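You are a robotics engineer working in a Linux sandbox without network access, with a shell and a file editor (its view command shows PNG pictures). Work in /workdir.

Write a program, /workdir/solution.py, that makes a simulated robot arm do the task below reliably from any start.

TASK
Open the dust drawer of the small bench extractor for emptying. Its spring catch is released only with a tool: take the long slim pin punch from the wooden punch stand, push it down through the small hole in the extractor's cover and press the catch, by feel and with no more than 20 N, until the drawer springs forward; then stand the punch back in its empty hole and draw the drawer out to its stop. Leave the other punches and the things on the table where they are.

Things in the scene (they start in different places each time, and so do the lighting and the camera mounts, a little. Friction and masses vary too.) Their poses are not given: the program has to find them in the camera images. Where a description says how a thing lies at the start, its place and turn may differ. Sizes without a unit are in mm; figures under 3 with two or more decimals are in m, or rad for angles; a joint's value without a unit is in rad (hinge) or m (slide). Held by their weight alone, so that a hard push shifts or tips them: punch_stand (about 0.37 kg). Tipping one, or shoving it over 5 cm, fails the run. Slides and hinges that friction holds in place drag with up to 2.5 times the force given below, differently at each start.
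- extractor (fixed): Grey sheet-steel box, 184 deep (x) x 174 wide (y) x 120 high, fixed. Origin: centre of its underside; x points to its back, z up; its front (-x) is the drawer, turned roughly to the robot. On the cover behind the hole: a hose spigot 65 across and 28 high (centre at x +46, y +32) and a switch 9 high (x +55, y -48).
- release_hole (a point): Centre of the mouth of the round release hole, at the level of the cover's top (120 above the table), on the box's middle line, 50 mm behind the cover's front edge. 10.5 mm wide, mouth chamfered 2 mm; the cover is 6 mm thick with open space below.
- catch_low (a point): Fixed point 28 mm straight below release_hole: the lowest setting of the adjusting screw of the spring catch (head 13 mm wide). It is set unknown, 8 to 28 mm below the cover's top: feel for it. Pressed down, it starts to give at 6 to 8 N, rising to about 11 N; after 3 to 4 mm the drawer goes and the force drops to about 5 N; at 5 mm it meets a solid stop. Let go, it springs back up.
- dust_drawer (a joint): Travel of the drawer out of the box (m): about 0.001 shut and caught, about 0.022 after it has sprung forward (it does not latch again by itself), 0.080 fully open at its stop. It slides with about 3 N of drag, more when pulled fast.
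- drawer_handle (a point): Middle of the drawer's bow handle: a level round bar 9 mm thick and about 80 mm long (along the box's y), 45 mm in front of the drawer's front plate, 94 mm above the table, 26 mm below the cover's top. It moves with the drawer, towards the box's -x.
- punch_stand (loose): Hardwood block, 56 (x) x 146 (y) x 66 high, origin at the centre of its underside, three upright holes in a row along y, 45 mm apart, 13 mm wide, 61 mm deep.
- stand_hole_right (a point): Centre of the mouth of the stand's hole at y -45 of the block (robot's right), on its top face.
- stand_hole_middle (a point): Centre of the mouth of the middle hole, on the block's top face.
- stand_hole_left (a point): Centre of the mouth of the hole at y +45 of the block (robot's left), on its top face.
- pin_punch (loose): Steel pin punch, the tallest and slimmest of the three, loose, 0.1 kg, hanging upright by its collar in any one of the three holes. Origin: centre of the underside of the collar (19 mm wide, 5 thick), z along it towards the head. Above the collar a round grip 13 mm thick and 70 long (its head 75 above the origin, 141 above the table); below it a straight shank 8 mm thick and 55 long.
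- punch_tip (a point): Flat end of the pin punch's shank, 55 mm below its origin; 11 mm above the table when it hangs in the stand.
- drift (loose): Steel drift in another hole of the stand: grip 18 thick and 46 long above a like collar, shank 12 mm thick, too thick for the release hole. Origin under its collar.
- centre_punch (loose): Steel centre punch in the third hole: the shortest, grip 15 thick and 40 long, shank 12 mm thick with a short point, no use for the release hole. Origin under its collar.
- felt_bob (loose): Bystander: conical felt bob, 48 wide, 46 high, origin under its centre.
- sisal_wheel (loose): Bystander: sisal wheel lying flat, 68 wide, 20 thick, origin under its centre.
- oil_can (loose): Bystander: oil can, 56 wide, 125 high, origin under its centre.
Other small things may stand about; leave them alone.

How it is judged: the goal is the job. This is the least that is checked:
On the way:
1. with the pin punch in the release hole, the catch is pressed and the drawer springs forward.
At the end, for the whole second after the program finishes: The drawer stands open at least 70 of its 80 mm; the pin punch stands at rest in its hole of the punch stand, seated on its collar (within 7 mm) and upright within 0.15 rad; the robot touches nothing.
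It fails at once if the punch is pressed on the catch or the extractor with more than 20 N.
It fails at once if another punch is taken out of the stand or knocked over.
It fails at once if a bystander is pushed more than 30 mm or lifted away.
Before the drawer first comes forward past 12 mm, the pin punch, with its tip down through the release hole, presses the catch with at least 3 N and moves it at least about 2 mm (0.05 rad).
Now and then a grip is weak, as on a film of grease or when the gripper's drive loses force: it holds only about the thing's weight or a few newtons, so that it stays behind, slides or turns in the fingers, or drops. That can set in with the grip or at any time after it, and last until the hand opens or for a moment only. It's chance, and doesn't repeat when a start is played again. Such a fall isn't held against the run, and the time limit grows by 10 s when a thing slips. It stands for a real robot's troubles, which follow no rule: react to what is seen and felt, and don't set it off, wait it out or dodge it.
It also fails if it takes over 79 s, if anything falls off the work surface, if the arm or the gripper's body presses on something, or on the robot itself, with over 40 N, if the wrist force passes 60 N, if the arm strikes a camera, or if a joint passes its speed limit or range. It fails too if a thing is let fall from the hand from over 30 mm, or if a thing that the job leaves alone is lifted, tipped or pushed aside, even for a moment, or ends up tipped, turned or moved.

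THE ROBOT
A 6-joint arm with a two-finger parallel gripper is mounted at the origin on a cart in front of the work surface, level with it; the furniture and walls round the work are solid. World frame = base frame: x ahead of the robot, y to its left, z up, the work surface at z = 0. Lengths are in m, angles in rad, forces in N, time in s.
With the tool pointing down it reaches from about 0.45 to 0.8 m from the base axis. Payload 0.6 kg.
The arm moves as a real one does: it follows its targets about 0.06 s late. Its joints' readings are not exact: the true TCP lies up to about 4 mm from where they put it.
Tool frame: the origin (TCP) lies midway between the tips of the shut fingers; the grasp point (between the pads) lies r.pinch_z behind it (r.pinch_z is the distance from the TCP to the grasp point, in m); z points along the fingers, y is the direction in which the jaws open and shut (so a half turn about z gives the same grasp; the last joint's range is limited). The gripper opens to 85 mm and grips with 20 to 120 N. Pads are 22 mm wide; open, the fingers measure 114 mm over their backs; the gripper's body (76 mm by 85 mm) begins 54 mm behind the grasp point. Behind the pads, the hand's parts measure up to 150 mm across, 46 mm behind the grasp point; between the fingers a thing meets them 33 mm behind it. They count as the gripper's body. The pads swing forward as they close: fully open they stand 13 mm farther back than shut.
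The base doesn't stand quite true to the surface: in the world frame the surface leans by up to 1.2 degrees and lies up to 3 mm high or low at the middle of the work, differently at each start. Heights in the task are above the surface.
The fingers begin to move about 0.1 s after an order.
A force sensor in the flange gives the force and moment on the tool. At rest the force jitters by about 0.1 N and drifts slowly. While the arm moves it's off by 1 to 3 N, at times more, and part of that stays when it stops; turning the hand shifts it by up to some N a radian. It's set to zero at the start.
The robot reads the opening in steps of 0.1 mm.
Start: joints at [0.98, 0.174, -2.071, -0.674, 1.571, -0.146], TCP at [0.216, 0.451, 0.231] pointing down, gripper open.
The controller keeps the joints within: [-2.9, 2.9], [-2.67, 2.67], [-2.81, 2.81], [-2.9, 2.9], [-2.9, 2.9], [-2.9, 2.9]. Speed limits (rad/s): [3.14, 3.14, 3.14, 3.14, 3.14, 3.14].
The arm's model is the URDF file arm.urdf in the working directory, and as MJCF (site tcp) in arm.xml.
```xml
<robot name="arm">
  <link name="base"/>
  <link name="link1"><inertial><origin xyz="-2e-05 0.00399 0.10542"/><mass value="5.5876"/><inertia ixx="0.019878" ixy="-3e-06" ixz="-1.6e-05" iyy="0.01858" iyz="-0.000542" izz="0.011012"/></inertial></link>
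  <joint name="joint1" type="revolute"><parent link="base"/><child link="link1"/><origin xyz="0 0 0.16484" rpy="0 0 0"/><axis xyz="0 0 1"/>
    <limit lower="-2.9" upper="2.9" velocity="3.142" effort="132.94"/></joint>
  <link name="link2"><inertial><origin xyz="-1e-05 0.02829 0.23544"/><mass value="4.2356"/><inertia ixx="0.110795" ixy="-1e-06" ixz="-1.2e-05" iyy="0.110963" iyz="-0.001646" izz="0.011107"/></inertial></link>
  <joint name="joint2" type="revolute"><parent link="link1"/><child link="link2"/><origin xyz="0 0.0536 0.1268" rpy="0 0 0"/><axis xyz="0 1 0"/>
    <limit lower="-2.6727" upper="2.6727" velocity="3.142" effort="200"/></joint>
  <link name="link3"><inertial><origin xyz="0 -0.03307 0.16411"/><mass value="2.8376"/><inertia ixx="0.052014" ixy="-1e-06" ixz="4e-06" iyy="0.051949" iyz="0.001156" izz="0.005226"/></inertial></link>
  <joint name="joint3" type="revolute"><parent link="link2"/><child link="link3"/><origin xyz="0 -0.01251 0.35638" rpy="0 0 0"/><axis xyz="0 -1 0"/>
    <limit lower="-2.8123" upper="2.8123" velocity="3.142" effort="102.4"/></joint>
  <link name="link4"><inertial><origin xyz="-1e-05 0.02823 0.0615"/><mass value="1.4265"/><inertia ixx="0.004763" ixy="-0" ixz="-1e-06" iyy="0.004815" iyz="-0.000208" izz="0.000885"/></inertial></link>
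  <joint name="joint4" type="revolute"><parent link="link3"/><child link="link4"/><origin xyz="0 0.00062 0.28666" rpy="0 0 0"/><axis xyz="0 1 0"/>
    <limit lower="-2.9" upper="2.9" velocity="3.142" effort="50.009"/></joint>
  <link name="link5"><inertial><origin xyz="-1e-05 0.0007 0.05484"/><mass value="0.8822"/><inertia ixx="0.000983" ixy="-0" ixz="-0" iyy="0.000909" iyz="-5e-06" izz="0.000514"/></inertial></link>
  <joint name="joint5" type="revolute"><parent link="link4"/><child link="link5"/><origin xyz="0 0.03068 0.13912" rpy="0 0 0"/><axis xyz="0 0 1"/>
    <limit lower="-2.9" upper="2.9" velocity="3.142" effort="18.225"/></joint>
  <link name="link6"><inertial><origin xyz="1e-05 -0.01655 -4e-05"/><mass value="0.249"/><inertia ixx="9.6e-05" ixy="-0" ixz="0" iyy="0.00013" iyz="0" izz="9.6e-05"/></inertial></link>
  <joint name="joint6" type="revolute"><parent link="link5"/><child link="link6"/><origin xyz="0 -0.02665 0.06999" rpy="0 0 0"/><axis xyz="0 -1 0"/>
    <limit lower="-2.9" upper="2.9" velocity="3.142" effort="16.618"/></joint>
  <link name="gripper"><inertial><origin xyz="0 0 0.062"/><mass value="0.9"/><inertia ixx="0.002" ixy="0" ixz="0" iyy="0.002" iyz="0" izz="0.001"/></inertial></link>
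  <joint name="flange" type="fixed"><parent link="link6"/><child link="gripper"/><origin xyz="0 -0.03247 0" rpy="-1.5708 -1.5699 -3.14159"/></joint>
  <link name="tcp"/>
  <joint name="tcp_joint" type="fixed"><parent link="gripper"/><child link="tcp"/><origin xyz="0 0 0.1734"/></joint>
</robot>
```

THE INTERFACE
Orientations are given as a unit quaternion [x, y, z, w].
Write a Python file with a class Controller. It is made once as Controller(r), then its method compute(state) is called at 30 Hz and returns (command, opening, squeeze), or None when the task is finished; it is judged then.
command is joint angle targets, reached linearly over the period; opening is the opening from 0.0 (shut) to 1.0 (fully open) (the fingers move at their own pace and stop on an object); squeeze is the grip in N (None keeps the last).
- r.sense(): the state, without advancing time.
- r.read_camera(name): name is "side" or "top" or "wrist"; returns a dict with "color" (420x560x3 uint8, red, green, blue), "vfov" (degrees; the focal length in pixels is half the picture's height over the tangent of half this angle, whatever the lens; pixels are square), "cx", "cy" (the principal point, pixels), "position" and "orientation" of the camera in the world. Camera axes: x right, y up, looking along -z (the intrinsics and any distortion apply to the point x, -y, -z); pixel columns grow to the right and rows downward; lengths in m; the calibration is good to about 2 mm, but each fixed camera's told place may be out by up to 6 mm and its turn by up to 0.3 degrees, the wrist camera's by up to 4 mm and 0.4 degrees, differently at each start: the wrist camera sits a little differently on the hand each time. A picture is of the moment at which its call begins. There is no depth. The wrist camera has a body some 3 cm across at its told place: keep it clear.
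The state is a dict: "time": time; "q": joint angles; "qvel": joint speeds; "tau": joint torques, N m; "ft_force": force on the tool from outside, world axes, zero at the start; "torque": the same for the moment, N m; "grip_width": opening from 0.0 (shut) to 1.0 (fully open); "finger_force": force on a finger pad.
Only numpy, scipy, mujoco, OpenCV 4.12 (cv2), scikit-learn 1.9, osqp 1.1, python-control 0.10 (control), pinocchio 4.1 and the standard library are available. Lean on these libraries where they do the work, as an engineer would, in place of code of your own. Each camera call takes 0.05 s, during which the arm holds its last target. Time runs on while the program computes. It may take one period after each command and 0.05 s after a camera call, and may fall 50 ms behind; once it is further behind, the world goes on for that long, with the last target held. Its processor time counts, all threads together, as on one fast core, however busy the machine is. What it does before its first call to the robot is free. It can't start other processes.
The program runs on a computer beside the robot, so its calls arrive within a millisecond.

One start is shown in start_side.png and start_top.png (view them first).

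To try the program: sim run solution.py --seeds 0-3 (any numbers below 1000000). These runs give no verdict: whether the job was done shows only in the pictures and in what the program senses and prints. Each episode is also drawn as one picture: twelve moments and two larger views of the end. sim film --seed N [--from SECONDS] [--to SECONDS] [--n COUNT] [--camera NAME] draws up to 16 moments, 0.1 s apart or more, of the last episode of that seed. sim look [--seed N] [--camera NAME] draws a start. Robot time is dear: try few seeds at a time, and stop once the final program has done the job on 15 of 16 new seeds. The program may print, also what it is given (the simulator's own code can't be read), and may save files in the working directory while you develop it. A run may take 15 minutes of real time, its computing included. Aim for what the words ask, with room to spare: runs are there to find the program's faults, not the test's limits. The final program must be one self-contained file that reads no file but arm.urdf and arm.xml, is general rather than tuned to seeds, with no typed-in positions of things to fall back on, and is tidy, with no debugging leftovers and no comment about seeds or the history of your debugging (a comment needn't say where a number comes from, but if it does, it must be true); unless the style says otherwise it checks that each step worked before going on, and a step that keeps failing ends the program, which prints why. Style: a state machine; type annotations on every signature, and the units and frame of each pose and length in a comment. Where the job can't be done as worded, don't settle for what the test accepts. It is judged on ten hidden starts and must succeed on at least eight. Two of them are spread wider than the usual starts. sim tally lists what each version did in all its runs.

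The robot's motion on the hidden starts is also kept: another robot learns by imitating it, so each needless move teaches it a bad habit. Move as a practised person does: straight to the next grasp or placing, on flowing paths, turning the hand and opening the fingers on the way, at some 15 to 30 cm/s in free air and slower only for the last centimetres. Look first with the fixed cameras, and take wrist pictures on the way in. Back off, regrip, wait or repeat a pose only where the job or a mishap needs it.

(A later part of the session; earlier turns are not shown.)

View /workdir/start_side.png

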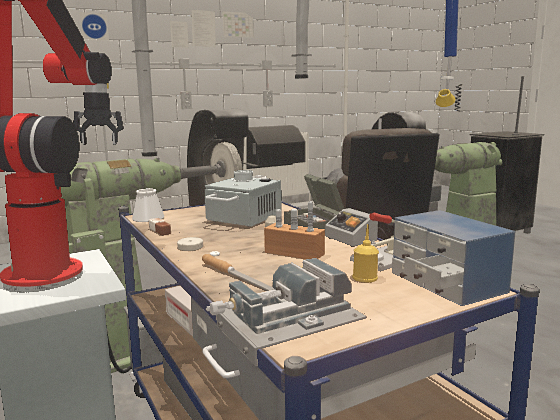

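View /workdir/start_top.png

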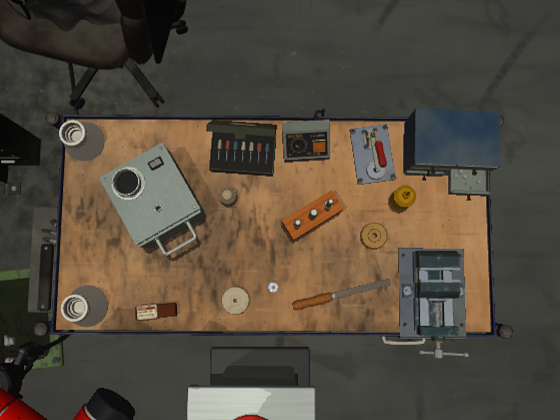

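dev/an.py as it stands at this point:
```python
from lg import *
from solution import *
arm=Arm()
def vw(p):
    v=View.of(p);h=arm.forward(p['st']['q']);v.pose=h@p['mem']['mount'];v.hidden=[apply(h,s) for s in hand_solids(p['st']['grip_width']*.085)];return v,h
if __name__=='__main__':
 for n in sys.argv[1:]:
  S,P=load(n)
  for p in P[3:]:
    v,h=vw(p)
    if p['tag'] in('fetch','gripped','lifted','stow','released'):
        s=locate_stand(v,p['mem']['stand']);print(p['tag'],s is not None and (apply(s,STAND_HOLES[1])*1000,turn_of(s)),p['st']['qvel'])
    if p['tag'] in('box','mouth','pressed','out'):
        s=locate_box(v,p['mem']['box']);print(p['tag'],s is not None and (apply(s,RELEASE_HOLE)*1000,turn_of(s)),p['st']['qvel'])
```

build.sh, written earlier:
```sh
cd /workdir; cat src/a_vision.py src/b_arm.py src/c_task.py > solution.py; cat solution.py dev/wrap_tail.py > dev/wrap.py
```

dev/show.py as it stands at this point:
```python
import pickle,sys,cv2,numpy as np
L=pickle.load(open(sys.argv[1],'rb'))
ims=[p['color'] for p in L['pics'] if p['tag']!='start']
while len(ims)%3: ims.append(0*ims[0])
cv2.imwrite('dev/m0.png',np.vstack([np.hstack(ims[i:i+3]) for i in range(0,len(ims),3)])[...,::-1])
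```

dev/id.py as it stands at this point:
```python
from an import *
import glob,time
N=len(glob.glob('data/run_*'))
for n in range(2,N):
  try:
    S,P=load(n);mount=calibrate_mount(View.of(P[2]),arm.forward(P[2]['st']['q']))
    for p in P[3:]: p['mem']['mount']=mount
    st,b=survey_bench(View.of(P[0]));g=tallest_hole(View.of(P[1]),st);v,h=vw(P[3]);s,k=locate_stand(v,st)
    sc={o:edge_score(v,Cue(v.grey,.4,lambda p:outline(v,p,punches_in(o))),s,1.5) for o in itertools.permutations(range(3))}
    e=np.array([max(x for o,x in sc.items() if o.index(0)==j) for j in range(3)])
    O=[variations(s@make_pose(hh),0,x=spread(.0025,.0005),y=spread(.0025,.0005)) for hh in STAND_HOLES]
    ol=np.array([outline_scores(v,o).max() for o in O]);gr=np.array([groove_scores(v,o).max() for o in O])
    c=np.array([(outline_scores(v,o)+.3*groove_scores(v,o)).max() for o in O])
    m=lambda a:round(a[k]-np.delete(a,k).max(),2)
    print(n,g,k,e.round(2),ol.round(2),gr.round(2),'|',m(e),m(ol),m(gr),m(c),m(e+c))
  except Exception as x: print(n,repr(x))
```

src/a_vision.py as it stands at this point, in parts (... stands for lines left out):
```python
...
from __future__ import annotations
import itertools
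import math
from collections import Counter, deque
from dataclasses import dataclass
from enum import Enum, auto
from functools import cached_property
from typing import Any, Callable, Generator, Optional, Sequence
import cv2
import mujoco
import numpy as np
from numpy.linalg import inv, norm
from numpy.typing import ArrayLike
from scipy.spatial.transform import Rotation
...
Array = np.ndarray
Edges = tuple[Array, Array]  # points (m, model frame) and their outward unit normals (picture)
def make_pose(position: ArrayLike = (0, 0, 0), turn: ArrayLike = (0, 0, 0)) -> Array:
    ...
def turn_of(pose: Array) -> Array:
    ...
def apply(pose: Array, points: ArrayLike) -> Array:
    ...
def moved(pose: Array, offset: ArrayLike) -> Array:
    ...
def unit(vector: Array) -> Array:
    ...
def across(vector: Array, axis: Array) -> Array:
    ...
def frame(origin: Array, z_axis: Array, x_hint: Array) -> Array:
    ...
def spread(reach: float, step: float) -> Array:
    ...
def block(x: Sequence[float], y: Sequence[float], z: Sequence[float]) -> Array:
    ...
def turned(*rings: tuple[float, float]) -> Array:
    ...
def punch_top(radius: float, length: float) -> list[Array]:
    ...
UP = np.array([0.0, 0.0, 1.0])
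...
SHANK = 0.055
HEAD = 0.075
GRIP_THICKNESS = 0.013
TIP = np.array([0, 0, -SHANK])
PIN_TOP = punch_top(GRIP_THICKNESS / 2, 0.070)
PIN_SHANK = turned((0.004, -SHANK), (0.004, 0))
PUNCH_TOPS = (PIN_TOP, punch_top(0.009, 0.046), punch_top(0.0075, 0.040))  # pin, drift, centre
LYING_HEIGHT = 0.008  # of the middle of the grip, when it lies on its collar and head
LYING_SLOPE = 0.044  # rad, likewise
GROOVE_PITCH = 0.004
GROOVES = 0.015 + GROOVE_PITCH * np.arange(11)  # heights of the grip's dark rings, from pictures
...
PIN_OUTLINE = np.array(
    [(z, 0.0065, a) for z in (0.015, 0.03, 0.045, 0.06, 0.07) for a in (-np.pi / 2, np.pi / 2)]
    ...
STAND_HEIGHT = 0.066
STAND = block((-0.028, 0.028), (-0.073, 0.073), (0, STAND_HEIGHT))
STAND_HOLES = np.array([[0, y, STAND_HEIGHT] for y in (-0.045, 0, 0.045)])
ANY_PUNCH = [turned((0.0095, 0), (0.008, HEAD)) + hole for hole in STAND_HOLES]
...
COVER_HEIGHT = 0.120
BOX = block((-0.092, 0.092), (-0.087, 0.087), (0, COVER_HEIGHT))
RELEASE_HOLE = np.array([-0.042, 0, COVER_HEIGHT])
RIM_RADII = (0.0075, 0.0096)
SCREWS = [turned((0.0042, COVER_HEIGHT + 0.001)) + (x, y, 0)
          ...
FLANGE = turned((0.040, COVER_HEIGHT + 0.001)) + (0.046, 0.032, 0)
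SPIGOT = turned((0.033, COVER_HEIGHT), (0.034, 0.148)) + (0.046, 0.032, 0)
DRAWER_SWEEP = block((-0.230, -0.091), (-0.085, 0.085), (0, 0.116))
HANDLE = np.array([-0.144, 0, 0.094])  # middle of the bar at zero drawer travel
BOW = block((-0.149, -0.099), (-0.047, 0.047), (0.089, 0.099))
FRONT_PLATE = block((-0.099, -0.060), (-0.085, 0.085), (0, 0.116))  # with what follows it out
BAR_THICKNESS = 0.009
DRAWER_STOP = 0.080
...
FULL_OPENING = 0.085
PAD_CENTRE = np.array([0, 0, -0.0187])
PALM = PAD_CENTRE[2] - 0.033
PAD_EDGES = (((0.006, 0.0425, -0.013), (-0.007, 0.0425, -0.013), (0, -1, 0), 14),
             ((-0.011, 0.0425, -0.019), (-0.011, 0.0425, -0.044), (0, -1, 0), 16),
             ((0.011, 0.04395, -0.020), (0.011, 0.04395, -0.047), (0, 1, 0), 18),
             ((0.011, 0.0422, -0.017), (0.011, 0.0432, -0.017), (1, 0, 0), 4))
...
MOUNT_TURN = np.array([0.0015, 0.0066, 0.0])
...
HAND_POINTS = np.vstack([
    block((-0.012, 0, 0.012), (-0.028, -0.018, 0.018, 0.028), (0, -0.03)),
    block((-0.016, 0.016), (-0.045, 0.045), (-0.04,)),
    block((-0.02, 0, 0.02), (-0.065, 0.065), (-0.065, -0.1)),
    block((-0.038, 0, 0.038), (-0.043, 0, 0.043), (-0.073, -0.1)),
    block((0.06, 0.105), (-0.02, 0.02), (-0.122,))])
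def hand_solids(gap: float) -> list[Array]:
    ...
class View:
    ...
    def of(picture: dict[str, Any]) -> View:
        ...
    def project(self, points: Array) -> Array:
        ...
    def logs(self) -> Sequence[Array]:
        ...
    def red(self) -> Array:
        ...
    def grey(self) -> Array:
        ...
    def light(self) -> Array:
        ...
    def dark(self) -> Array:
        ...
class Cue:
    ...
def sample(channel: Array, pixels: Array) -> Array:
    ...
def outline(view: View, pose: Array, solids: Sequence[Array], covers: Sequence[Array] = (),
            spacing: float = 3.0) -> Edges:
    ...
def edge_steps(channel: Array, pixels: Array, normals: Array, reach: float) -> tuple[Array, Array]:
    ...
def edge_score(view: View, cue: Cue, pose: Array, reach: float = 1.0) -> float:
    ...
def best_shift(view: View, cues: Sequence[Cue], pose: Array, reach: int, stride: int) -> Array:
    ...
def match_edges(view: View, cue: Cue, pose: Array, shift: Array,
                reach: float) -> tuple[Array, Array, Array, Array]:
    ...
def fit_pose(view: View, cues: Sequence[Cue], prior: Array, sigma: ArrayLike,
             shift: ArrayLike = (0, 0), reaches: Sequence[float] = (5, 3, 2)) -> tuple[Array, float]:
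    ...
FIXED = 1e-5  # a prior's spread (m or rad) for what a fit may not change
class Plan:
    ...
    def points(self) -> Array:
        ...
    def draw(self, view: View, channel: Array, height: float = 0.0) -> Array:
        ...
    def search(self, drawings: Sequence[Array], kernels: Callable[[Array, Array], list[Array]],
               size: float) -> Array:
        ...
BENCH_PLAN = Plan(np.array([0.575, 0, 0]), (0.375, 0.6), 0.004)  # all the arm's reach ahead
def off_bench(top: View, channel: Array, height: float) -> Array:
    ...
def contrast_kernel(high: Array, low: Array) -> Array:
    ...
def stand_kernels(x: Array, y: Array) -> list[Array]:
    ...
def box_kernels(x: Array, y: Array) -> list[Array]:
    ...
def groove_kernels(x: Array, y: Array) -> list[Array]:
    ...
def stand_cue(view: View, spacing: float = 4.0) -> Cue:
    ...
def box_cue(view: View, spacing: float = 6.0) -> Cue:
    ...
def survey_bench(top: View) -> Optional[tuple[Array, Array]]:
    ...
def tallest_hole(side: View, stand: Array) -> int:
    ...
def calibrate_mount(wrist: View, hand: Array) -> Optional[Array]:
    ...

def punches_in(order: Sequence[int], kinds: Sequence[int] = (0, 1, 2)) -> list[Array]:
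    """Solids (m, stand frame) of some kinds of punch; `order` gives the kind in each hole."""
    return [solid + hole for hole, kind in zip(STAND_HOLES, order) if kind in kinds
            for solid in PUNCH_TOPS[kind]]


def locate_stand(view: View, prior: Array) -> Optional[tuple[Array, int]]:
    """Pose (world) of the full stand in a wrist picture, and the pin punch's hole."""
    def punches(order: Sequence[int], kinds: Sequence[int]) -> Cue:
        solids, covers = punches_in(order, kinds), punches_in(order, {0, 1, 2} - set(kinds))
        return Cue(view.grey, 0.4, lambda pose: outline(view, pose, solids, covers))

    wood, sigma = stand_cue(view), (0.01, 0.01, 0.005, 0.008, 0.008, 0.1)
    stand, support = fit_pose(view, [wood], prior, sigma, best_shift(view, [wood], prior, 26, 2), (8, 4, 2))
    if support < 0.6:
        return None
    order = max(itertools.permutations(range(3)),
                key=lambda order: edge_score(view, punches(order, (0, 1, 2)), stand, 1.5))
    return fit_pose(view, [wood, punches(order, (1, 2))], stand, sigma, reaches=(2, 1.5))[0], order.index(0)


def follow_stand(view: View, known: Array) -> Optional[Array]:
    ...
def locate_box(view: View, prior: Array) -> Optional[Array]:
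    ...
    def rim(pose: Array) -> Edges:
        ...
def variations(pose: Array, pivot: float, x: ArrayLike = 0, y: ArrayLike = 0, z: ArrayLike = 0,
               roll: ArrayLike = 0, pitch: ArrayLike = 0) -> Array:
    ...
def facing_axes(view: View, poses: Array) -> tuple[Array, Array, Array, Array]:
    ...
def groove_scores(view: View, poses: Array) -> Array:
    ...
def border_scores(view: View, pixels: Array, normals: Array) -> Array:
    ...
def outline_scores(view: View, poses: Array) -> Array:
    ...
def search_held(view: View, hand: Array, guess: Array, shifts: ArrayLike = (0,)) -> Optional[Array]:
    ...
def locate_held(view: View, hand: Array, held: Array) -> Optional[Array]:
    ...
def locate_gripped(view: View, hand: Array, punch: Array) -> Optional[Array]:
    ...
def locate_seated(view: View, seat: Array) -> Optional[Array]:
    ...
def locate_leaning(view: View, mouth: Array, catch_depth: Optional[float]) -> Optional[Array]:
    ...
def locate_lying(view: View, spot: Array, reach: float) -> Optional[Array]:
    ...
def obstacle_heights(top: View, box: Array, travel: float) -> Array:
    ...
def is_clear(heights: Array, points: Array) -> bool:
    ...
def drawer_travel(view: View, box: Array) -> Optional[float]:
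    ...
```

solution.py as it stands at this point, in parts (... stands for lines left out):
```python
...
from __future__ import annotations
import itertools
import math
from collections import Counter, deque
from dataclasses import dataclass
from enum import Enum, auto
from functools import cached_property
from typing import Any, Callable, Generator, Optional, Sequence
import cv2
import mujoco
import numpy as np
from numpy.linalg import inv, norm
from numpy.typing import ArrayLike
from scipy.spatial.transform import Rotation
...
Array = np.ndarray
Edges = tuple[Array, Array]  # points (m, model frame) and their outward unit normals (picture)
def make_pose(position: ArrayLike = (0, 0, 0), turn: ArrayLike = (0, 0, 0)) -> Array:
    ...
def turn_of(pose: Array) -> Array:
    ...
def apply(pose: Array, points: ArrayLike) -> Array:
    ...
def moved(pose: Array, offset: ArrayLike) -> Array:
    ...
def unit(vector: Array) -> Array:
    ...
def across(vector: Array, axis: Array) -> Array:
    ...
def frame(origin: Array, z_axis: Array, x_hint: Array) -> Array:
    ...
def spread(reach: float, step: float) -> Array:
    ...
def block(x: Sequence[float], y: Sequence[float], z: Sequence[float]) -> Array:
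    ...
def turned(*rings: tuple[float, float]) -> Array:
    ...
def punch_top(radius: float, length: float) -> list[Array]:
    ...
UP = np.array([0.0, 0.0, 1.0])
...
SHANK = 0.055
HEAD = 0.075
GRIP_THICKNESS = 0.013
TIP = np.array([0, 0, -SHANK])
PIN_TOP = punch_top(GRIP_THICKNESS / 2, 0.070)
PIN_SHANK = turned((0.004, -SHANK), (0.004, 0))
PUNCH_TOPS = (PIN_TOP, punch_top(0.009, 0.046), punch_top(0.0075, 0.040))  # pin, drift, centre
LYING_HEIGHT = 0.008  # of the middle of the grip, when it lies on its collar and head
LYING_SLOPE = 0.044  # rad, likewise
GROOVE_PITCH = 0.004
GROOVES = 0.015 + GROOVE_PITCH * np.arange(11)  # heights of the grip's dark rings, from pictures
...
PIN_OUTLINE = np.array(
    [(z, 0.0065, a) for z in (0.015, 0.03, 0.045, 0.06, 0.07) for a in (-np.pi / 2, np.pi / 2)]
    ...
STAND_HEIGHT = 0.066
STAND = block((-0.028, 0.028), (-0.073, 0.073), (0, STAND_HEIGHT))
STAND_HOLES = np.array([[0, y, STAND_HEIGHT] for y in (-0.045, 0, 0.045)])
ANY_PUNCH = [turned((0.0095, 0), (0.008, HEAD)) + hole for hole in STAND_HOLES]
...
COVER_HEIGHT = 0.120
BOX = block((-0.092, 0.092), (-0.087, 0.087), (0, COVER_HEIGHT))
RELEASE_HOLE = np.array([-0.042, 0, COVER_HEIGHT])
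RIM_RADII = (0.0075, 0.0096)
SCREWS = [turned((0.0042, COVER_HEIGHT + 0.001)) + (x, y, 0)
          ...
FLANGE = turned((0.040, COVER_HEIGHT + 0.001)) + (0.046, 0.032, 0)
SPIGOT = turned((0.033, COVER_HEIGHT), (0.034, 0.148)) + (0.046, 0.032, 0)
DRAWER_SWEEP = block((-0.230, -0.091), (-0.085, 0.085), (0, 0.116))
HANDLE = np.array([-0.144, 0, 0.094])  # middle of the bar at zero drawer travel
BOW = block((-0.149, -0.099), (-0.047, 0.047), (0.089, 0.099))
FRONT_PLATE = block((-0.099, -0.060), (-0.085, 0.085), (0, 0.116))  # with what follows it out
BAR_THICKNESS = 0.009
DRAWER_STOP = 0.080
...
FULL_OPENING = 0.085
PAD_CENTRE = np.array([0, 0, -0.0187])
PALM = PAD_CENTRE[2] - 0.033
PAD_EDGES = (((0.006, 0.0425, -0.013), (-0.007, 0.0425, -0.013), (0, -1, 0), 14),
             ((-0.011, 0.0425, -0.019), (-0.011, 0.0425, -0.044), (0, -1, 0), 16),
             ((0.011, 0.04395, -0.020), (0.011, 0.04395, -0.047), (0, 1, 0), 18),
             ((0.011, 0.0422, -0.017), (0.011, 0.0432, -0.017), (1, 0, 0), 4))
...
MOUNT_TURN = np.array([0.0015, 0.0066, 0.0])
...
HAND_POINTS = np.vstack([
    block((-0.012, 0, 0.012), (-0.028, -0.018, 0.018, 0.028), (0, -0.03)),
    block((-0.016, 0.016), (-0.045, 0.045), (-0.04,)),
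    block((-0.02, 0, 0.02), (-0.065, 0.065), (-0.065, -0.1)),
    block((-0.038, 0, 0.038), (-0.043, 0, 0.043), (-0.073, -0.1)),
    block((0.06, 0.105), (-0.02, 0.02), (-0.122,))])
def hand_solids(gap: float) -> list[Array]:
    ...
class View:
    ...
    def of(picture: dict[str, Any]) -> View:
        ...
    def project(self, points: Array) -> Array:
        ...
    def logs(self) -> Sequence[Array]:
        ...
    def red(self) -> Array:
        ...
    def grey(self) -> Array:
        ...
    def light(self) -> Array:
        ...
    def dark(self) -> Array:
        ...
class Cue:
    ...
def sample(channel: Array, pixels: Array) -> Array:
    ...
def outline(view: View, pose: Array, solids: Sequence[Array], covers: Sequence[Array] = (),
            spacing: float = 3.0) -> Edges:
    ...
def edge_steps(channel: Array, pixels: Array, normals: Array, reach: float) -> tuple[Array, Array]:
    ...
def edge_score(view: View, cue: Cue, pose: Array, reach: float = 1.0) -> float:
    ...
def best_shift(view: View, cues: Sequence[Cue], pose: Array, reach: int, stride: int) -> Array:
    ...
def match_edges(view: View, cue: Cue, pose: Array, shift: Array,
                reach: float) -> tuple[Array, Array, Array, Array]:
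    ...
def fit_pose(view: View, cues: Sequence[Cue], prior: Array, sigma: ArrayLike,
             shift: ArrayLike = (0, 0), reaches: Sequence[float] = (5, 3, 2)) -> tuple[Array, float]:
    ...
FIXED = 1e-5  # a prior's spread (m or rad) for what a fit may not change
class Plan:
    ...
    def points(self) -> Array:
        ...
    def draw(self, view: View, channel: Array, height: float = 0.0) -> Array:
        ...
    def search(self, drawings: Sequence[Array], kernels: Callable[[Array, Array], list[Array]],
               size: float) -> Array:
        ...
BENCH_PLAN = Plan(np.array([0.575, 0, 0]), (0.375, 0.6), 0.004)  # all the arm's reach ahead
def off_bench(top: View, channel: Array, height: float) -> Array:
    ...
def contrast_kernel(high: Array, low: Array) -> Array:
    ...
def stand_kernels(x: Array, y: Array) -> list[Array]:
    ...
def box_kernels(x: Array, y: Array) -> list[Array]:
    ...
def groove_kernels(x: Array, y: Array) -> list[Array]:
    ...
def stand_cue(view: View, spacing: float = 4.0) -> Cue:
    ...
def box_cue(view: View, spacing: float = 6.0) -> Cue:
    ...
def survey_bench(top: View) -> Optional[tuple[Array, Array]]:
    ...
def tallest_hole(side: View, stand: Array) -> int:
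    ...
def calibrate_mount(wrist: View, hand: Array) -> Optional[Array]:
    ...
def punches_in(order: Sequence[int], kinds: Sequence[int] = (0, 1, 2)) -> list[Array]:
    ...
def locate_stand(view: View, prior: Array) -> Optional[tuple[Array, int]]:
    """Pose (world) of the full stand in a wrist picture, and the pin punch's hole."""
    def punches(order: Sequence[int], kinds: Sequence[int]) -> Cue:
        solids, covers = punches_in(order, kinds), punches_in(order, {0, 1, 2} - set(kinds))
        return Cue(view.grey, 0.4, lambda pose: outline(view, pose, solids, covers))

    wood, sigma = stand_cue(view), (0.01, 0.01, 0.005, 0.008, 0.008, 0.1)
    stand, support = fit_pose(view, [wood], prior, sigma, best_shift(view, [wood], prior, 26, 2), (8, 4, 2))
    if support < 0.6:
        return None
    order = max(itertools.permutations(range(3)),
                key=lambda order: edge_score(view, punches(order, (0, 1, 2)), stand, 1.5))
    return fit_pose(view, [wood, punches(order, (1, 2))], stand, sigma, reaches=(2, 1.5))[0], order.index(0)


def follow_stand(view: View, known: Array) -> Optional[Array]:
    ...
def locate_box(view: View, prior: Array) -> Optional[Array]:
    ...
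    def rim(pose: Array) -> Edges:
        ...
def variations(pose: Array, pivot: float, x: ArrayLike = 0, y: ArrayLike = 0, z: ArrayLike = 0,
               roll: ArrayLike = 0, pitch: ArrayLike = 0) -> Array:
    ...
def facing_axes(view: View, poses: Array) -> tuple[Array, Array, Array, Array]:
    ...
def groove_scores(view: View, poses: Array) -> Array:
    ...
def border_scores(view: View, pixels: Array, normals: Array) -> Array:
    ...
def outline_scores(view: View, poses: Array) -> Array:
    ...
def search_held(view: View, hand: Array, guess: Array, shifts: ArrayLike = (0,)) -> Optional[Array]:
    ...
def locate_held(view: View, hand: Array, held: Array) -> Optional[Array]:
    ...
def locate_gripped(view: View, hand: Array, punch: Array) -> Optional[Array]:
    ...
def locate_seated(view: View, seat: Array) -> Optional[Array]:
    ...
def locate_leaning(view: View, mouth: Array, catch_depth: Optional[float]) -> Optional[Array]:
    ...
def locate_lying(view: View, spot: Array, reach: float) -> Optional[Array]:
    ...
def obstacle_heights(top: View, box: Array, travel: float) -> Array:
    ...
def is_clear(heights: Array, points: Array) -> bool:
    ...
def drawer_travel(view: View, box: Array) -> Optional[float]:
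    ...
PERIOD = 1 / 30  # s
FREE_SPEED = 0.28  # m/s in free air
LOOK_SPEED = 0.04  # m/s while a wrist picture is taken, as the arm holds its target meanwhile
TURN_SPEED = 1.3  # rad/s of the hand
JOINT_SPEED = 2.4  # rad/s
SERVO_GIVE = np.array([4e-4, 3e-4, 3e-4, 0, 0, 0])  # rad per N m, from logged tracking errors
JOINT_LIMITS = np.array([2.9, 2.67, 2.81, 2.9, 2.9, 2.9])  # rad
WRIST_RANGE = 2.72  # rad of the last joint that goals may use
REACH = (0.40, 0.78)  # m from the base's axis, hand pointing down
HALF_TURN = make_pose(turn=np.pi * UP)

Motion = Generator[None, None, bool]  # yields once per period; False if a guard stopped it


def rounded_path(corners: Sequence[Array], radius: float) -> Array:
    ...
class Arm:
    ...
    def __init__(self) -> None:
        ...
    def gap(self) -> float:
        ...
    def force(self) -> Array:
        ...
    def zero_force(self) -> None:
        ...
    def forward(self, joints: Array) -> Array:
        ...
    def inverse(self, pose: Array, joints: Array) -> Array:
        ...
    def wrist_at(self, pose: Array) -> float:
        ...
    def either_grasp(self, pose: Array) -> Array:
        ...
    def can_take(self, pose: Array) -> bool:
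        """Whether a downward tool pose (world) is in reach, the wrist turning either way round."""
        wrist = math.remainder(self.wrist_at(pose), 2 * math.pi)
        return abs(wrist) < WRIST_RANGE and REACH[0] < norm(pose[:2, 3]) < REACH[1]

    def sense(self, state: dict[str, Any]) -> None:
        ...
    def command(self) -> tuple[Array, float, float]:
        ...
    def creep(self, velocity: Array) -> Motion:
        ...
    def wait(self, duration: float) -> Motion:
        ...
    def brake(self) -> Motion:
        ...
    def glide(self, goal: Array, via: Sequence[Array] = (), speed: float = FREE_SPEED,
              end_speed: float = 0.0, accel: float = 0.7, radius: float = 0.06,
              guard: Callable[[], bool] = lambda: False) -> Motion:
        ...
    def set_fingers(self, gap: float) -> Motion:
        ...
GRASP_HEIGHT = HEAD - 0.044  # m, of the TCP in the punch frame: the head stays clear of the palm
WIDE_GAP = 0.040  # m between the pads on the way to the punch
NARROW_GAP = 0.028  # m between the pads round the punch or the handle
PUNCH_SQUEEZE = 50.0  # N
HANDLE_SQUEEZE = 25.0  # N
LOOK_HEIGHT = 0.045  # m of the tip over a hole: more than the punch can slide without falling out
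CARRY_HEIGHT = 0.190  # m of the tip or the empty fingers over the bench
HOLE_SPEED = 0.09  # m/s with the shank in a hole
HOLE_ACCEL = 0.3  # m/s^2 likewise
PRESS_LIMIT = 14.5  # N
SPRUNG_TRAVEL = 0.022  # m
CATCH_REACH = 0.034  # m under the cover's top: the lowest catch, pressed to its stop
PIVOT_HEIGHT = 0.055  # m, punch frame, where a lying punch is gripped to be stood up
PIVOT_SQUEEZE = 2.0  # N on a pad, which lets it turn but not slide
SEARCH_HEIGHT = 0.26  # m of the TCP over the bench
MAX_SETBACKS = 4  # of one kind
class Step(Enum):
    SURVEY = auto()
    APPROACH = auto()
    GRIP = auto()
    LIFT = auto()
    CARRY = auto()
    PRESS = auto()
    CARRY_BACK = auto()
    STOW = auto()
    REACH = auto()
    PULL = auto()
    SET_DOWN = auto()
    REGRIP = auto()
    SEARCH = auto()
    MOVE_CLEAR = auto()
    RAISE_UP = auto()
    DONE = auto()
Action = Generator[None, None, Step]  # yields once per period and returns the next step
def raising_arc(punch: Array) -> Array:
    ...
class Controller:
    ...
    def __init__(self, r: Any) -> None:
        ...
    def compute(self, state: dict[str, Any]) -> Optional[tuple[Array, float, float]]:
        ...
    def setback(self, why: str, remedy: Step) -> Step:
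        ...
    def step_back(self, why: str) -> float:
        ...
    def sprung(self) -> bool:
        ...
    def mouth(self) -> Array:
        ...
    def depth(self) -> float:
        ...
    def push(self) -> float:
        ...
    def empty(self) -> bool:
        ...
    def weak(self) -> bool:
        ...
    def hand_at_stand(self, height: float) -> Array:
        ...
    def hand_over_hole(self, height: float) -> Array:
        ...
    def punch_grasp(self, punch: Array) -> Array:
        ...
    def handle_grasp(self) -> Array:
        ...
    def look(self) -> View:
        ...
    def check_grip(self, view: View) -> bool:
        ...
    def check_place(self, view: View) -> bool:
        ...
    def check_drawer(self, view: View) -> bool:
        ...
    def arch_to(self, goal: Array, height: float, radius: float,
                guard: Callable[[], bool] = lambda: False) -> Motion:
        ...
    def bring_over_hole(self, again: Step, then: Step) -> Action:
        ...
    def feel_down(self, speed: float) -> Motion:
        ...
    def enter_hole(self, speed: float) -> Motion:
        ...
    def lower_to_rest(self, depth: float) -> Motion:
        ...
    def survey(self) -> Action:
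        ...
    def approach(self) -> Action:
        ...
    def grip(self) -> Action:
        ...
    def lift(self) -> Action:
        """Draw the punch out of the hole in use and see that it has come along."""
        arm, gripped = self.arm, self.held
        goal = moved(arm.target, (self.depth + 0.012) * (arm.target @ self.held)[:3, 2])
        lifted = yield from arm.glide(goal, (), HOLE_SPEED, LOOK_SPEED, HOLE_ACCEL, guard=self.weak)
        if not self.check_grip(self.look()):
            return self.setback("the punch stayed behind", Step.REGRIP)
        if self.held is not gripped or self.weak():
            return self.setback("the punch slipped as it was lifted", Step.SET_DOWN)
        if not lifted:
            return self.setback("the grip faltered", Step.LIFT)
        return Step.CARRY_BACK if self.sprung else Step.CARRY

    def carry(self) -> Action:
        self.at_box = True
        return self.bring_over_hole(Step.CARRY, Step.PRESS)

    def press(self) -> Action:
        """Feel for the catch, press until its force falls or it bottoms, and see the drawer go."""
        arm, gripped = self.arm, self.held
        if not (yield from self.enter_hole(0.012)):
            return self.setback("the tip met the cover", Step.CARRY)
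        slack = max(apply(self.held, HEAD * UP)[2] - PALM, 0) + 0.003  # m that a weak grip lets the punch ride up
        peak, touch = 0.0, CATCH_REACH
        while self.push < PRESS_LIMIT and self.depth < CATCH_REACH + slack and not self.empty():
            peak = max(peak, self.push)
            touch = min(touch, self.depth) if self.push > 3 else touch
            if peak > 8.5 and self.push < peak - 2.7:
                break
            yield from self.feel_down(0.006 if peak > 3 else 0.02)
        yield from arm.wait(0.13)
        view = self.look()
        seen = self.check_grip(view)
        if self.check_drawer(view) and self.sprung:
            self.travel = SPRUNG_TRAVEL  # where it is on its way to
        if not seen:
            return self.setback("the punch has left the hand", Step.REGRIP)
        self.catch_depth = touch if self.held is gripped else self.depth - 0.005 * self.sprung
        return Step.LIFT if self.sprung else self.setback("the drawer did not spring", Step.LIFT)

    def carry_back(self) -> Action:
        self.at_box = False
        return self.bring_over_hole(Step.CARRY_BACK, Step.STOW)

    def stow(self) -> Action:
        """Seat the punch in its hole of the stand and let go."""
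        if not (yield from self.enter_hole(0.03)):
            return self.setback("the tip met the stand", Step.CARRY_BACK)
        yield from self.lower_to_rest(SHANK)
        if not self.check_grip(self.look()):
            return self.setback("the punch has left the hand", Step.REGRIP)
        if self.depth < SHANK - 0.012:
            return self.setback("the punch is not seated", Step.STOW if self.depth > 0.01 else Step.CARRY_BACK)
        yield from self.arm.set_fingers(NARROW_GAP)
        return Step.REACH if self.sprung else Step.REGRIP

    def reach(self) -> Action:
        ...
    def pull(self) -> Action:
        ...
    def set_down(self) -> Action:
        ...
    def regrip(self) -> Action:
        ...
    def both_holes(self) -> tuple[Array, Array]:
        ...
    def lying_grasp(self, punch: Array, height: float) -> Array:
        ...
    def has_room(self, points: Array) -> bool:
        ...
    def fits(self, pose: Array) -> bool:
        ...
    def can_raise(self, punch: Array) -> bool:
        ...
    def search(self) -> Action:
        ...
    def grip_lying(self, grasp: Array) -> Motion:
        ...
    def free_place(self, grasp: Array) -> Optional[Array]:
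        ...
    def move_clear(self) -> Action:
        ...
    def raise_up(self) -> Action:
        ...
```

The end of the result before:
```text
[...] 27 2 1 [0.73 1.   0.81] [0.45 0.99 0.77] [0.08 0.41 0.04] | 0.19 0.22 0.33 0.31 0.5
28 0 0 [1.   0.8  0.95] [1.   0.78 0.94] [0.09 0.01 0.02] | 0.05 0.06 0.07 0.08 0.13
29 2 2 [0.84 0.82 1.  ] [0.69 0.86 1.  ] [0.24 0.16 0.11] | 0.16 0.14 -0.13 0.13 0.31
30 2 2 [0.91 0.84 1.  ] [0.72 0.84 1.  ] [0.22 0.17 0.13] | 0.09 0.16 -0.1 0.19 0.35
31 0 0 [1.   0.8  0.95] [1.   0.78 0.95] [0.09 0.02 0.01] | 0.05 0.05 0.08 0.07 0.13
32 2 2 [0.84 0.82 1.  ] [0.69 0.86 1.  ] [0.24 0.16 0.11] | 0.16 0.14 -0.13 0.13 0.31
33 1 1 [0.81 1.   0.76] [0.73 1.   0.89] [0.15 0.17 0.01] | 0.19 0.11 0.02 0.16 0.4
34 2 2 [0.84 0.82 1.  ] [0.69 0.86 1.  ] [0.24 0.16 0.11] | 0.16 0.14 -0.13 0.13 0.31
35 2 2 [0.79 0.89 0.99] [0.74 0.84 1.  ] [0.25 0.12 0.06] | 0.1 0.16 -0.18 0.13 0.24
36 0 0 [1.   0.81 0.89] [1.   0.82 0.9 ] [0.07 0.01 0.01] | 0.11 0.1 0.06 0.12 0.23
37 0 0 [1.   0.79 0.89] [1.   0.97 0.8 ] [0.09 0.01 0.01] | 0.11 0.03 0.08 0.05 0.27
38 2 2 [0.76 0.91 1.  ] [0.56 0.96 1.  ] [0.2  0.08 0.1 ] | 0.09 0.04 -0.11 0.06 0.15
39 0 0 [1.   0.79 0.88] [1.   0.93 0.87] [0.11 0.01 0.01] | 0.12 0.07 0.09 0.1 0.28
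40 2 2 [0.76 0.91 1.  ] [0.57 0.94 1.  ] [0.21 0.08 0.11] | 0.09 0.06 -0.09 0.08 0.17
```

```bash
cd /workdir && cat > dev/id2.py <<'E'
from an import *
ims=[]
for n in (15,13,22,3):
    S,P=load(n);mount=calibrate_mount(View.of(P[2]),arm.forward(P[2]['st']['q']))
    for p in P[3:]: p['mem']['mount']=mount
    st,b=survey_bench(View.of(P[0]));v,h=vw(P[3]);s,k=locate_stand(v,st)
    sc={o:edge_score(v,Cue(v.grey,.4,lambda p:outline(v,p,punches_in(o))),s,1.5) for o in itertools.permutations(range(3))}
    print(n,{o:round(x,2) for o,x in sc.items()})
    o2=max((o for o in sc if o.index(0)!=k),key=sc.get);o1=max(sc,key=sc.get)
    im=cv2.resize(v.color[:,180:380],None,fx=2,fy=2)
    for o,c in((o1,(0,255,0)),(o2,(255,0,0))):
        pts,_=outline(v,s,punches_in(o))
        for u in v.project(apply(s,pts)): cv2.circle(im,(int((u[0]-180)*2+.5),int(u[1]*2+.5)),1,c,-1)
    ims.append(im)
cv2.imwrite('dev/m0.png',np.hstack(ims)[...,::-1])
E
python dev/id2.py
```

View /workdir/dev/m0.png

```text
15 {(0, 1, 2): 0.98, (0, 2, 1): 0.86, (1, 0, 2): 0.81, (1, 2, 0): 0.85, (2, 0, 1): 0.78, (2, 1, 0): 0.96}
13 {(0, 1, 2): 0.99, (0, 2, 1): 0.83, (1, 0, 2): 0.8, (1, 2, 0): 0.82, (2, 0, 1): 0.74, (2, 1, 0): 0.95}
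22 {(0, 1, 2): 0.83, (0, 2, 1): 1.0, (1, 0, 2): 0.74, (1, 2, 0): 0.91, (2, 0, 1): 0.86, (2, 1, 0): 0.84}
3 {(0, 1, 2): 0.71, (0, 2, 1): 0.75, (1, 0, 2): 0.9, (1, 2, 0): 1.0, (2, 0, 1): 0.81, (2, 1, 0): 0.87}
```

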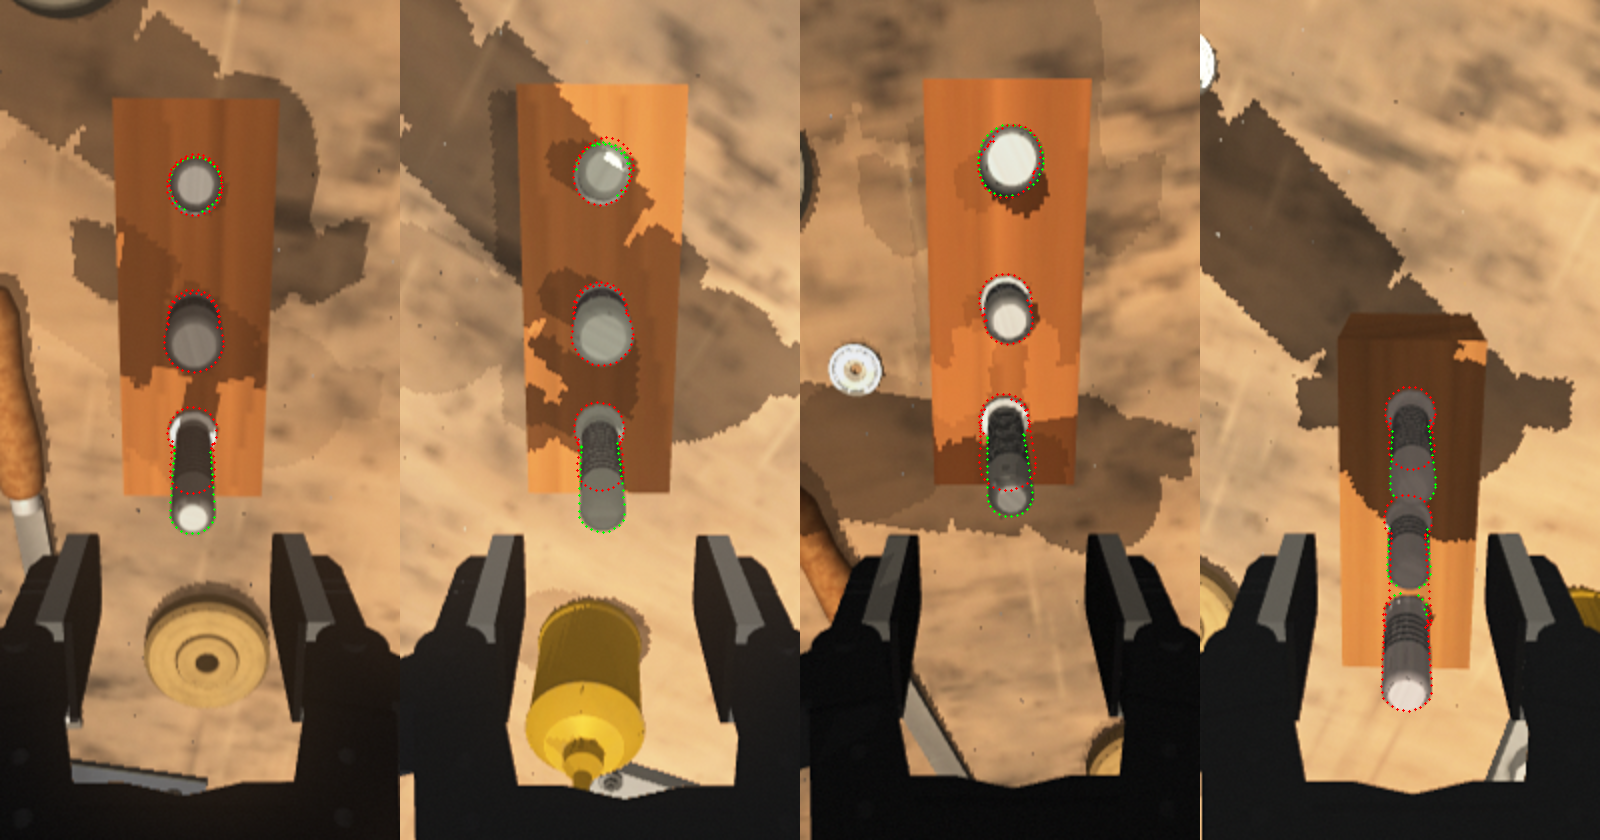

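```bash
cd /workdir && cat > dev/id.py <<'E'
from an import *
import glob,time
N=len(glob.glob('data/run_*'))
def head_steel(view,stand):
    pts=STAND_HOLES[:,None]+np.linspace(0.058,HEAD,8)[:,None]*UP
    return sample(view.grey,view.project(apply(stand,pts)))
def fill(view,stand,order):
    mask=np.zeros(view.grey.shape,np.uint8)
    for solid in punches_in(order):
        cv2.fillConvexPoly(mask,cv2.convexHull(np.round(view.project(apply(stand,solid))).astype(np.int32)),1)
    return np.clip(view.grey[mask>0]/0.15+2,-1,1).sum()
for n in range(2,N):
  try:
    S,P=load(n);mount=calibrate_mount(View.of(P[2]),arm.forward(P[2]['st']['q']))
    for p in P[3:]: p['mem']['mount']=mount
    st,b=survey_bench(View.of(P[0]));g=tallest_hole(View.of(P[1]),st);v,h=vw(P[3]);s,k=locate_stand(v,st)
    sc={o:edge_score(v,Cue(v.grey,.4,lambda p:outline(v,p,punches_in(o))),s,1.5) for o in itertools.permutations(range(3))}
    f={o:fill(v,s,o)/2000 for o in sc}
    by=lambda sc:np.array([max(x for o,x in sc.items() if o.index(0)==j) for j in range(3)])
    m=lambda a:round(a[k]-np.delete(a,k).max(),2)
    print(n,g,k,by(sc).round(2),by(f).round(2),head_steel(v,s).min(1).round(2),'|',m(by(sc)),m(by(f)),m(by({o:sc[o]+f[o] for o in sc})))
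  except Exception as x: print(n,repr(x))
E
python dev/id.py
```

```text
2 1 1 [0.68 1.   0.83] [0.87 1.25 1.  ] [-0.69 -0.16 -0.83] | 0.17 0.25 0.42
3 2 2 [0.75 0.9  1.  ] [0.92 1.16 1.36] [-0.61 -0.9  -0.17] | 0.1 0.2 0.3
4 0 0 [0.97 0.86 0.89] [1.22 0.89 1.02] [-0.15 -0.41 -0.15] | 0.07 0.2 0.27
5 0 0 [1.   0.79 0.88] [1.27 1.   1.  ] [-0.12 -0.07  0.  ] | 0.12 0.27 0.39
6 2 2 [0.78 0.89 1.  ] [0.75 0.95 1.07] [-1.54 -0.2  -0.21] | 0.11 0.13 0.23
7 1 1 [0.78 1.   0.76] [0.42 0.78 0.57] [-0.59 -0.22 -0.13] | 0.22 0.21 0.45
8 1 1 [0.66 1.   0.82] [0.36 0.7  0.51] [-0.67 -0.25 -0.23] | 0.18 0.19 0.37
9 2 0 [0.98 0.8  0.86] [0.46 0.19 0.1 ] [-0.2  -0.33 -1.16] | 0.12 0.28 0.46
10 2 2 [0.87 0.78 1.  ] [0.86 1.1  1.29] [-0.64 -0.17 -0.17] | 0.13 0.19 0.41
11 1 1 [0.79 1.   0.76] [0.85 1.26 1.03] [-0.54 -0.15 -0.07] | 0.21 0.23 0.48
12 1 1 [0.68 0.99 0.81] [1.02 1.37 1.1 ] [-0.56 -0.1  -0.1 ] | 0.18 0.26 0.44
13 0 0 [0.99 0.8  0.95] [1.2  0.91 0.97] [-0.17 -0.13 -0.13] | 0.04 0.23 0.27
14 2 2 [0.85 0.75 1.  ] [-0.04  0.2   0.31] [-0.65 -0.32 -0.28] | 0.15 0.11 0.36
15 0 0 [0.98 0.81 0.96] [0.37 0.14 0.24] [-0.28 -0.19 -0.16] | 0.02 0.13 0.15
16 2 2 [0.69 0.86 0.96] [-0.63 -0.41 -0.37] [-0.5  -0.53 -0.3 ] | 0.1 0.04 0.15
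17 2 0 [1.   0.77 0.9 ] [0.6  0.39 0.35] [-0.27 -0.25 -1.17] | 0.1 0.21 0.35
18 1 1 [0.68 1.   0.82] [0.92 1.33 1.05] [-0.64 -0.17 -1.08] | 0.18 0.28 0.46
19 1 1 [0.7  0.99 0.8 ] [0.71 1.07 0.82] [-0.55 -0.18 -1.11] | 0.19 0.25 0.43
20 0 0 [1.   0.84 0.86] [1.06 0.85 0.79] [-0.17 -0.13 -0.12] | 0.14 0.21 0.37
21 2 2 [0.86 0.78 1.  ] [1.14 1.21 1.4 ] [-0.61 -0.13 -0.13] | 0.14 0.19 0.41
22 0 0 [1.   0.86 0.91] [1.12 0.85 0.97] [-0.17 -0.16 -0.06] | 0.09 0.16 0.25
23 2 2 [0.83 0.75 1.  ] [0.47 0.73 0.9 ] [-0.69 -0.23 -0.22] | 0.17 0.17 0.42
24 2 2 [0.91 0.83 1.  ] [1.06 1.15 1.32] [-0.77 -0.12 -0.14] | 0.09 0.17 0.35
25 0 0 [1.   0.86 0.91] [1.12 0.85 0.97] [-0.17 -0.16 -0.06] | 0.09 0.16 0.25
26 2 2 [0.91 0.84 1.  ] [1.05 1.15 1.32] [-0.77 -0.12 -0.14] | 0.09 0.18 0.35
27 2 1 [0.73 1.   0.81] [0.76 1.19 0.95] [-0.67 -0.18 -1.13] | 0.19 0.24 0.43
28 0 0 [1.   0.8  0.95] [1.22 0.93 0.99] [-0.07 -0.07 -0.02] | 0.05 0.24 0.29
29 2 2 [0.84 0.82 1.  ] [0.93 1.18 1.38] [-0.72 -0.1  -0.11] | 0.16 0.19 0.37
30 2 2 [0.91 0.84 1.  ] [1.06 1.15 1.32] [-0.77 -0.12 -0.14] | 0.09 0.18 0.35
31 0 0 [1.   0.8  0.95] [1.22 0.92 0.98] [-0.07 -0.07 -0.02] | 0.05 0.24 0.3
32 2 2 [0.84 0.82 1.  ] [0.93 1.18 1.38] [-0.72 -0.1  -0.11] | 0.16 0.19 0.37
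33 1 1 [0.81 1.   0.76] [0.95 1.39 1.15] [-1.42 -0.06 -0.05] | 0.19 0.24 0.48
34 2 2 [0.84 0.82 1.  ] [0.93 1.18 1.38] [-0.72 -0.1  -0.11] | 0.16 0.19 0.37
35 2 2 [0.79 0.89 0.99] [0.74 0.96 1.07] [-1.55 -0.19 -0.21] | 0.1 0.12 0.22
36 0 0 [1.   0.81 0.89] [1.23 0.96 0.97] [-0.16 -0.16 -0.09] | 0.11 0.25 0.36
37 0 0 [1.   0.79 0.89] [1.21 0.97 0.96] [-0.09 -0.03 -0.08] | 0.11 0.24 0.36
38 2 2 [0.76 0.91 1.  ] [0.57 0.81 0.95] [-0.66 -0.81 -0.23] | 0.09 0.14 0.23
39 0 0 [1.   0.79 0.88] [1.28 1.   1.  ] [-0.12 -0.07 -0.  ] | 0.12 0.27 0.4
40 2 2 [0.76 0.91 1.  ] [0.57 0.8  0.94] [-0.66 -0.8  -0.23] | 0.09 0.14 0.23
```

```bash
cd /workdir && python - <<'E'
import re
p='src/a_vision.py';s=open(p).read()
s=s.replace('''def locate_stand(view: View, prior: Array)''','''def steel_covered(view: View, stand: Array, order: Sequence[int]) -> float:
    """Pixels of steel, less those of wood, under the punches in some order; `stand` is in the world."""
    steel = np.median(sample(view.grey, view.project(apply(stand, STAND_HOLES + 0.04 * UP))[None]))
    mask = np.zeros(view.grey.shape, np.uint8)
    for solid in punches_in(order):
        cv2.fillConvexPoly(mask, cv2.convexHull(np.round(view.project(apply(stand, solid))).astype(np.int32)), 1)
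    return float(np.clip(1.5 + (view.grey[mask > 0] - steel) / 0.15, -1, 1).sum())


def locate_stand(view: View, prior: Array)''')
s=s.replace('''                key=lambda order: edge_score(view, punches(order, (0, 1, 2)), stand, 1.5))
''','''                key=lambda order: edge_score(view, punches(order, (0, 1, 2)), stand, 1.5)
                + steel_covered(view, stand, order) / 2000)
''')
open(p,'w').write(s)
E
sh dev/build.sh; sed -i 's/f={o:fill(v,s,o)/f={o:steel_covered(v,s,o)/' dev/id.py; python dev/id.py | awk -F'|' '{print substr($1,1,7), $2}' | paste - - -
```

```text
2 1 1 [  0.17 0.26 0.43	3 2 2 [  0.1 0.22 0.32	4 0 0 [  0.07 0.22 0.29
5 0 0 [  0.12 0.25 0.37	6 2 2 [  0.11 0.17 0.28	7 1 1 [  0.22 0.23 0.47
8 1 1 [  0.18 0.28 0.46	9 2 0 [  0.12 0.38 0.56	10 2 2   0.13 0.2 0.43
11 1 1   0.21 0.23 0.47	12 1 1   0.18 0.26 0.44	13 0 0   0.04 0.25 0.29
14 2 2   0.15 0.2 0.45	15 0 0   0.02 0.21 0.23	16 2 2   0.1 0.21 0.31
17 2 0   0.1 0.4 0.54	18 1 1   0.18 0.29 0.47	19 1 1   0.19 0.26 0.45
20 0 0   0.14 0.23 0.39	21 2 2   0.14 0.2 0.41	22 0 0   0.09 0.17 0.26
23 2 2   0.17 0.23 0.49	24 2 2   0.09 0.18 0.35	25 0 0   0.09 0.17 0.26
26 2 2   0.09 0.18 0.36	27 2 1   0.19 0.25 0.44	28 0 0   0.05 0.23 0.28
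29 2 2   0.16 0.19 0.37	30 2 2   0.09 0.18 0.36	31 0 0   0.05 0.23 0.29
32 2 2   0.16 0.19 0.37	33 1 1   0.19 0.24 0.48	34 2 2   0.16 0.19 0.37
35 2 2   0.1 0.16 0.26	36 0 0   0.11 0.27 0.38	37 0 0   0.11 0.24 0.36
38 2 2   0.09 0.21 0.3	39 0 0   0.12 0.26 0.39	40 2 2   0.09 0.2 0.3
```

```bash
cd /workdir && python - <<'E'
p='src/a_vision.py';s=open(p).read()
s=s.replace('''    """Pixels of steel, less those of wood, under the punches in some order; `stand` is in the world."""''','''    """Pixels of steel less pixels of wood under the punches, in some order in the stand (world)."""''')
s=s.replace('''        cv2.fillConvexPoly(mask, cv2.convexHull(np.round(view.project(apply(stand, solid))).astype(np.int32)), 1)
''','''        corners = np.round(view.project(apply(stand, solid))).astype(np.int32)
        cv2.fillConvexPoly(mask, cv2.convexHull(corners), 1)
''')
s=s.replace('''    stand, support = fit_pose(view, [wood], prior, sigma, best_shift(view, [wood], prior, 26, 2), (8, 4, 2))
''','''    shift = best_shift(view, [wood], prior, 26, 2)
    stand, support = fit_pose(view, [wood], prior, sigma, shift, (8, 4, 2))
''')
s=s.replace('''    return fit_pose(view, [wood, punches(order, (1, 2))], stand, sigma, reaches=(2, 1.5))[0], order.index(0)
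''','''    stand, _ = fit_pose(view, [wood, punches(order, (1, 2))], stand, sigma, reaches=(2, 1.5))
    return stand, order.index(0)
''')
open(p,'w').write(s)
p='src/b_arm.py';s=open(p).read()
s=s.replace('REACH = (0.40','ARM_REACH = (0.40').replace('REACH[0] < norm(pose[:2, 3]) < REACH[1]','ARM_REACH[0] < norm(pose[:2, 3]) < ARM_REACH[1]')
open(p,'w').write(s)
p='src/c_task.py';s=open(p).read()
s=s.replace('''        slack = max(apply(self.held, HEAD * UP)[2] - PALM, 0) + 0.003  # m that a weak grip lets the punch ride up
''','''        # How far (m) a weak grip lets the punch ride up before the palm pushes on its head.
        slack = max(apply(self.held, HEAD * UP)[2] - PALM, 0) + 0.003
''')
s=s.replace('"the punch slipped as it was lifted"','"the grip slipped or went weak in the lift"')
s=s.replace('''            return self.setback("the punch is not seated", Step.STOW if self.depth > 0.01 else Step.CARRY_BACK)
''','''            remedy = Step.STOW if self.depth > 0.01 else Step.CARRY_BACK
            return self.setback("the punch is not seated", remedy)
''')
s=s.replace('''    def carry(self) -> Action:
''','''    def carry(self) -> Action:
        """Carry the punch to the release hole."""
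''').replace('''    def carry_back(self) -> Action:
''','''    def carry_back(self) -> Action:
        """Carry the punch to its own hole in the stand."""
''')
open(p,'w').write(s)
E
sh dev/build.sh; awk 'length>106{print FILENAME":"FNR": "length": "$0}' solution.py
python - <<'E'
import ast,re
src=open('/workdir/solution.py').read();t=ast.parse(src)
for n in ast.walk(t):
    if isinstance(n,ast.FunctionDef):
        if n.returns is None or any(a.annotation is None and a.arg!='self' for a in n.args.args): print('annot',n.name)
        if len(re.findall(r'\b'+n.name+r'\b',src))<2 and not n.name.startswith('__'): print('once',n.name)
        body=ast.unparse(ast.Module(n.body,[]))
        for a in n.args.args:
            if not re.search(r'\b'+a.arg+r'\b',body): print('unused arg',n.name,a.arg)
        if not ast.get_docstring(n): print('nodoc',n.name,end='; ')
print()
for n in t.body:
    names=[x.id for x in n.targets if isinstance(x,ast.Name)] if isinstance(n,ast.Assign) else [a.asname or a.name for a in n.names] if isinstance(n,(ast.Import,ast.ImportFrom)) else []
    for x in names:
        if len(re.findall(r'\b'+x+r'\b',src))<2: print('unused',x)
E
grep -n -i "seed\|debug\|print(" solution.py
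(cat dev/wrap.py; cat <<'E'
_eg=Arm.either_grasp
def _flip(s,pose):
    g=_eg(s,pose)
    if not hasattr(s,'_f'):
        s._f=1;g=g@HALF_TURN;print('flip wrist',s.wrist_at(g),s.wrist_at(g@HALF_TURN))
    return g
Arm.either_grasp=_flip
E
) > dev/flip.py; sim run dev/flip.py --seeds 40-41 | grep -v "drawn\|printed"
```

```text
solution.py:636: 109:         options = variations(mouth @ make_pose((SHANK - depth) * UP), depth - SHANK, roll=leans, pitch=leans)
solution.py:1401: 107:                 if self.has_room(apply(place, surroundings)) and self.can_raise(place) and self.fits(goal):
nodoc unit; nodoc contrast_kernel; nodoc stand_kernels; nodoc box_kernels; nodoc groove_kernels; nodoc stand_cue; nodoc box_cue; nodoc of; nodoc logs; nodoc light; nodoc dark; nodoc punches; nodoc rim; nodoc __init__; nodoc zero_force; nodoc sense; nodoc brake; nodoc __init__; once compute
nodoc compute; nodoc sprung; nodoc look; once approach
once carry
once carry_back
once set_down
once regrip
unused arg lying_grasp self
once move_clear
once raise_up

unused annotations
991:            print(f"Giving up: {why}, {self.setbacks[why]} times.")
993:        print(f"{why}: going on with {remedy.name}.")
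1282:        print(f"Done: the punch is stowed and the drawer is {1000 * self.travel:.0f} mm open.")
1413:            print("Giving up: the fallen punch lies where the hand has no room.")
seed 40: ran (22.52 s)
  peaks (forces smoothed over 0.04 s; joint_speed as a share of its limit): {'wrist_N': 13.51, 'joint_speed': 0.35}
    data/run_041.pkl
    flip wrist 0.9434366032686563 -2.1981180182000144
    [0.0] APPROACH [3.2] GRIP [4.4] LIFT [5.4] CARRY [7.5] PRESS [10.8] LIFT [11.4] CARRY_BACK [13.6] STOW [15.8] REACH [17.9] PULL Done: the punch is stowed and the drawer is 81 mm open.
    [21.2] DONE 
seed 41: ran (30.17 s, 0.07 s of it while the program computed)
  peaks (forces smoothed over 0.04 s; joint_speed as a share of its limit): {'wrist_N': 14.87, 'joint_speed': 0.31}
    data/run_041.pkl
    flip wrist 0.9481314737471036 -2.19342107215645
    [0.0] APPROACH [3.6] GRIP [4.8] LIFT [5.8] CARRY [8.2] PRESS the drawer did not spring: going on with LIFT.
    [11.5] LIFT [12.1] CARRY [12.5] PRESS the drawer did not spring: going on with LIFT.
    [15.9] LIFT [16.5] CARRY [16.9] PRESS the drawer did not spring: going on with LIFT.
    [20.3] LIFT [20.9] CARRY [21.3] PRESS the drawer did not spring: going on with LIFT.
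    [24.6] LIFT [25.2] CARRY [25.6] PRESS Giving up: the drawer did not spring, 5 times.
    [28.8] DONE 
2 run
```

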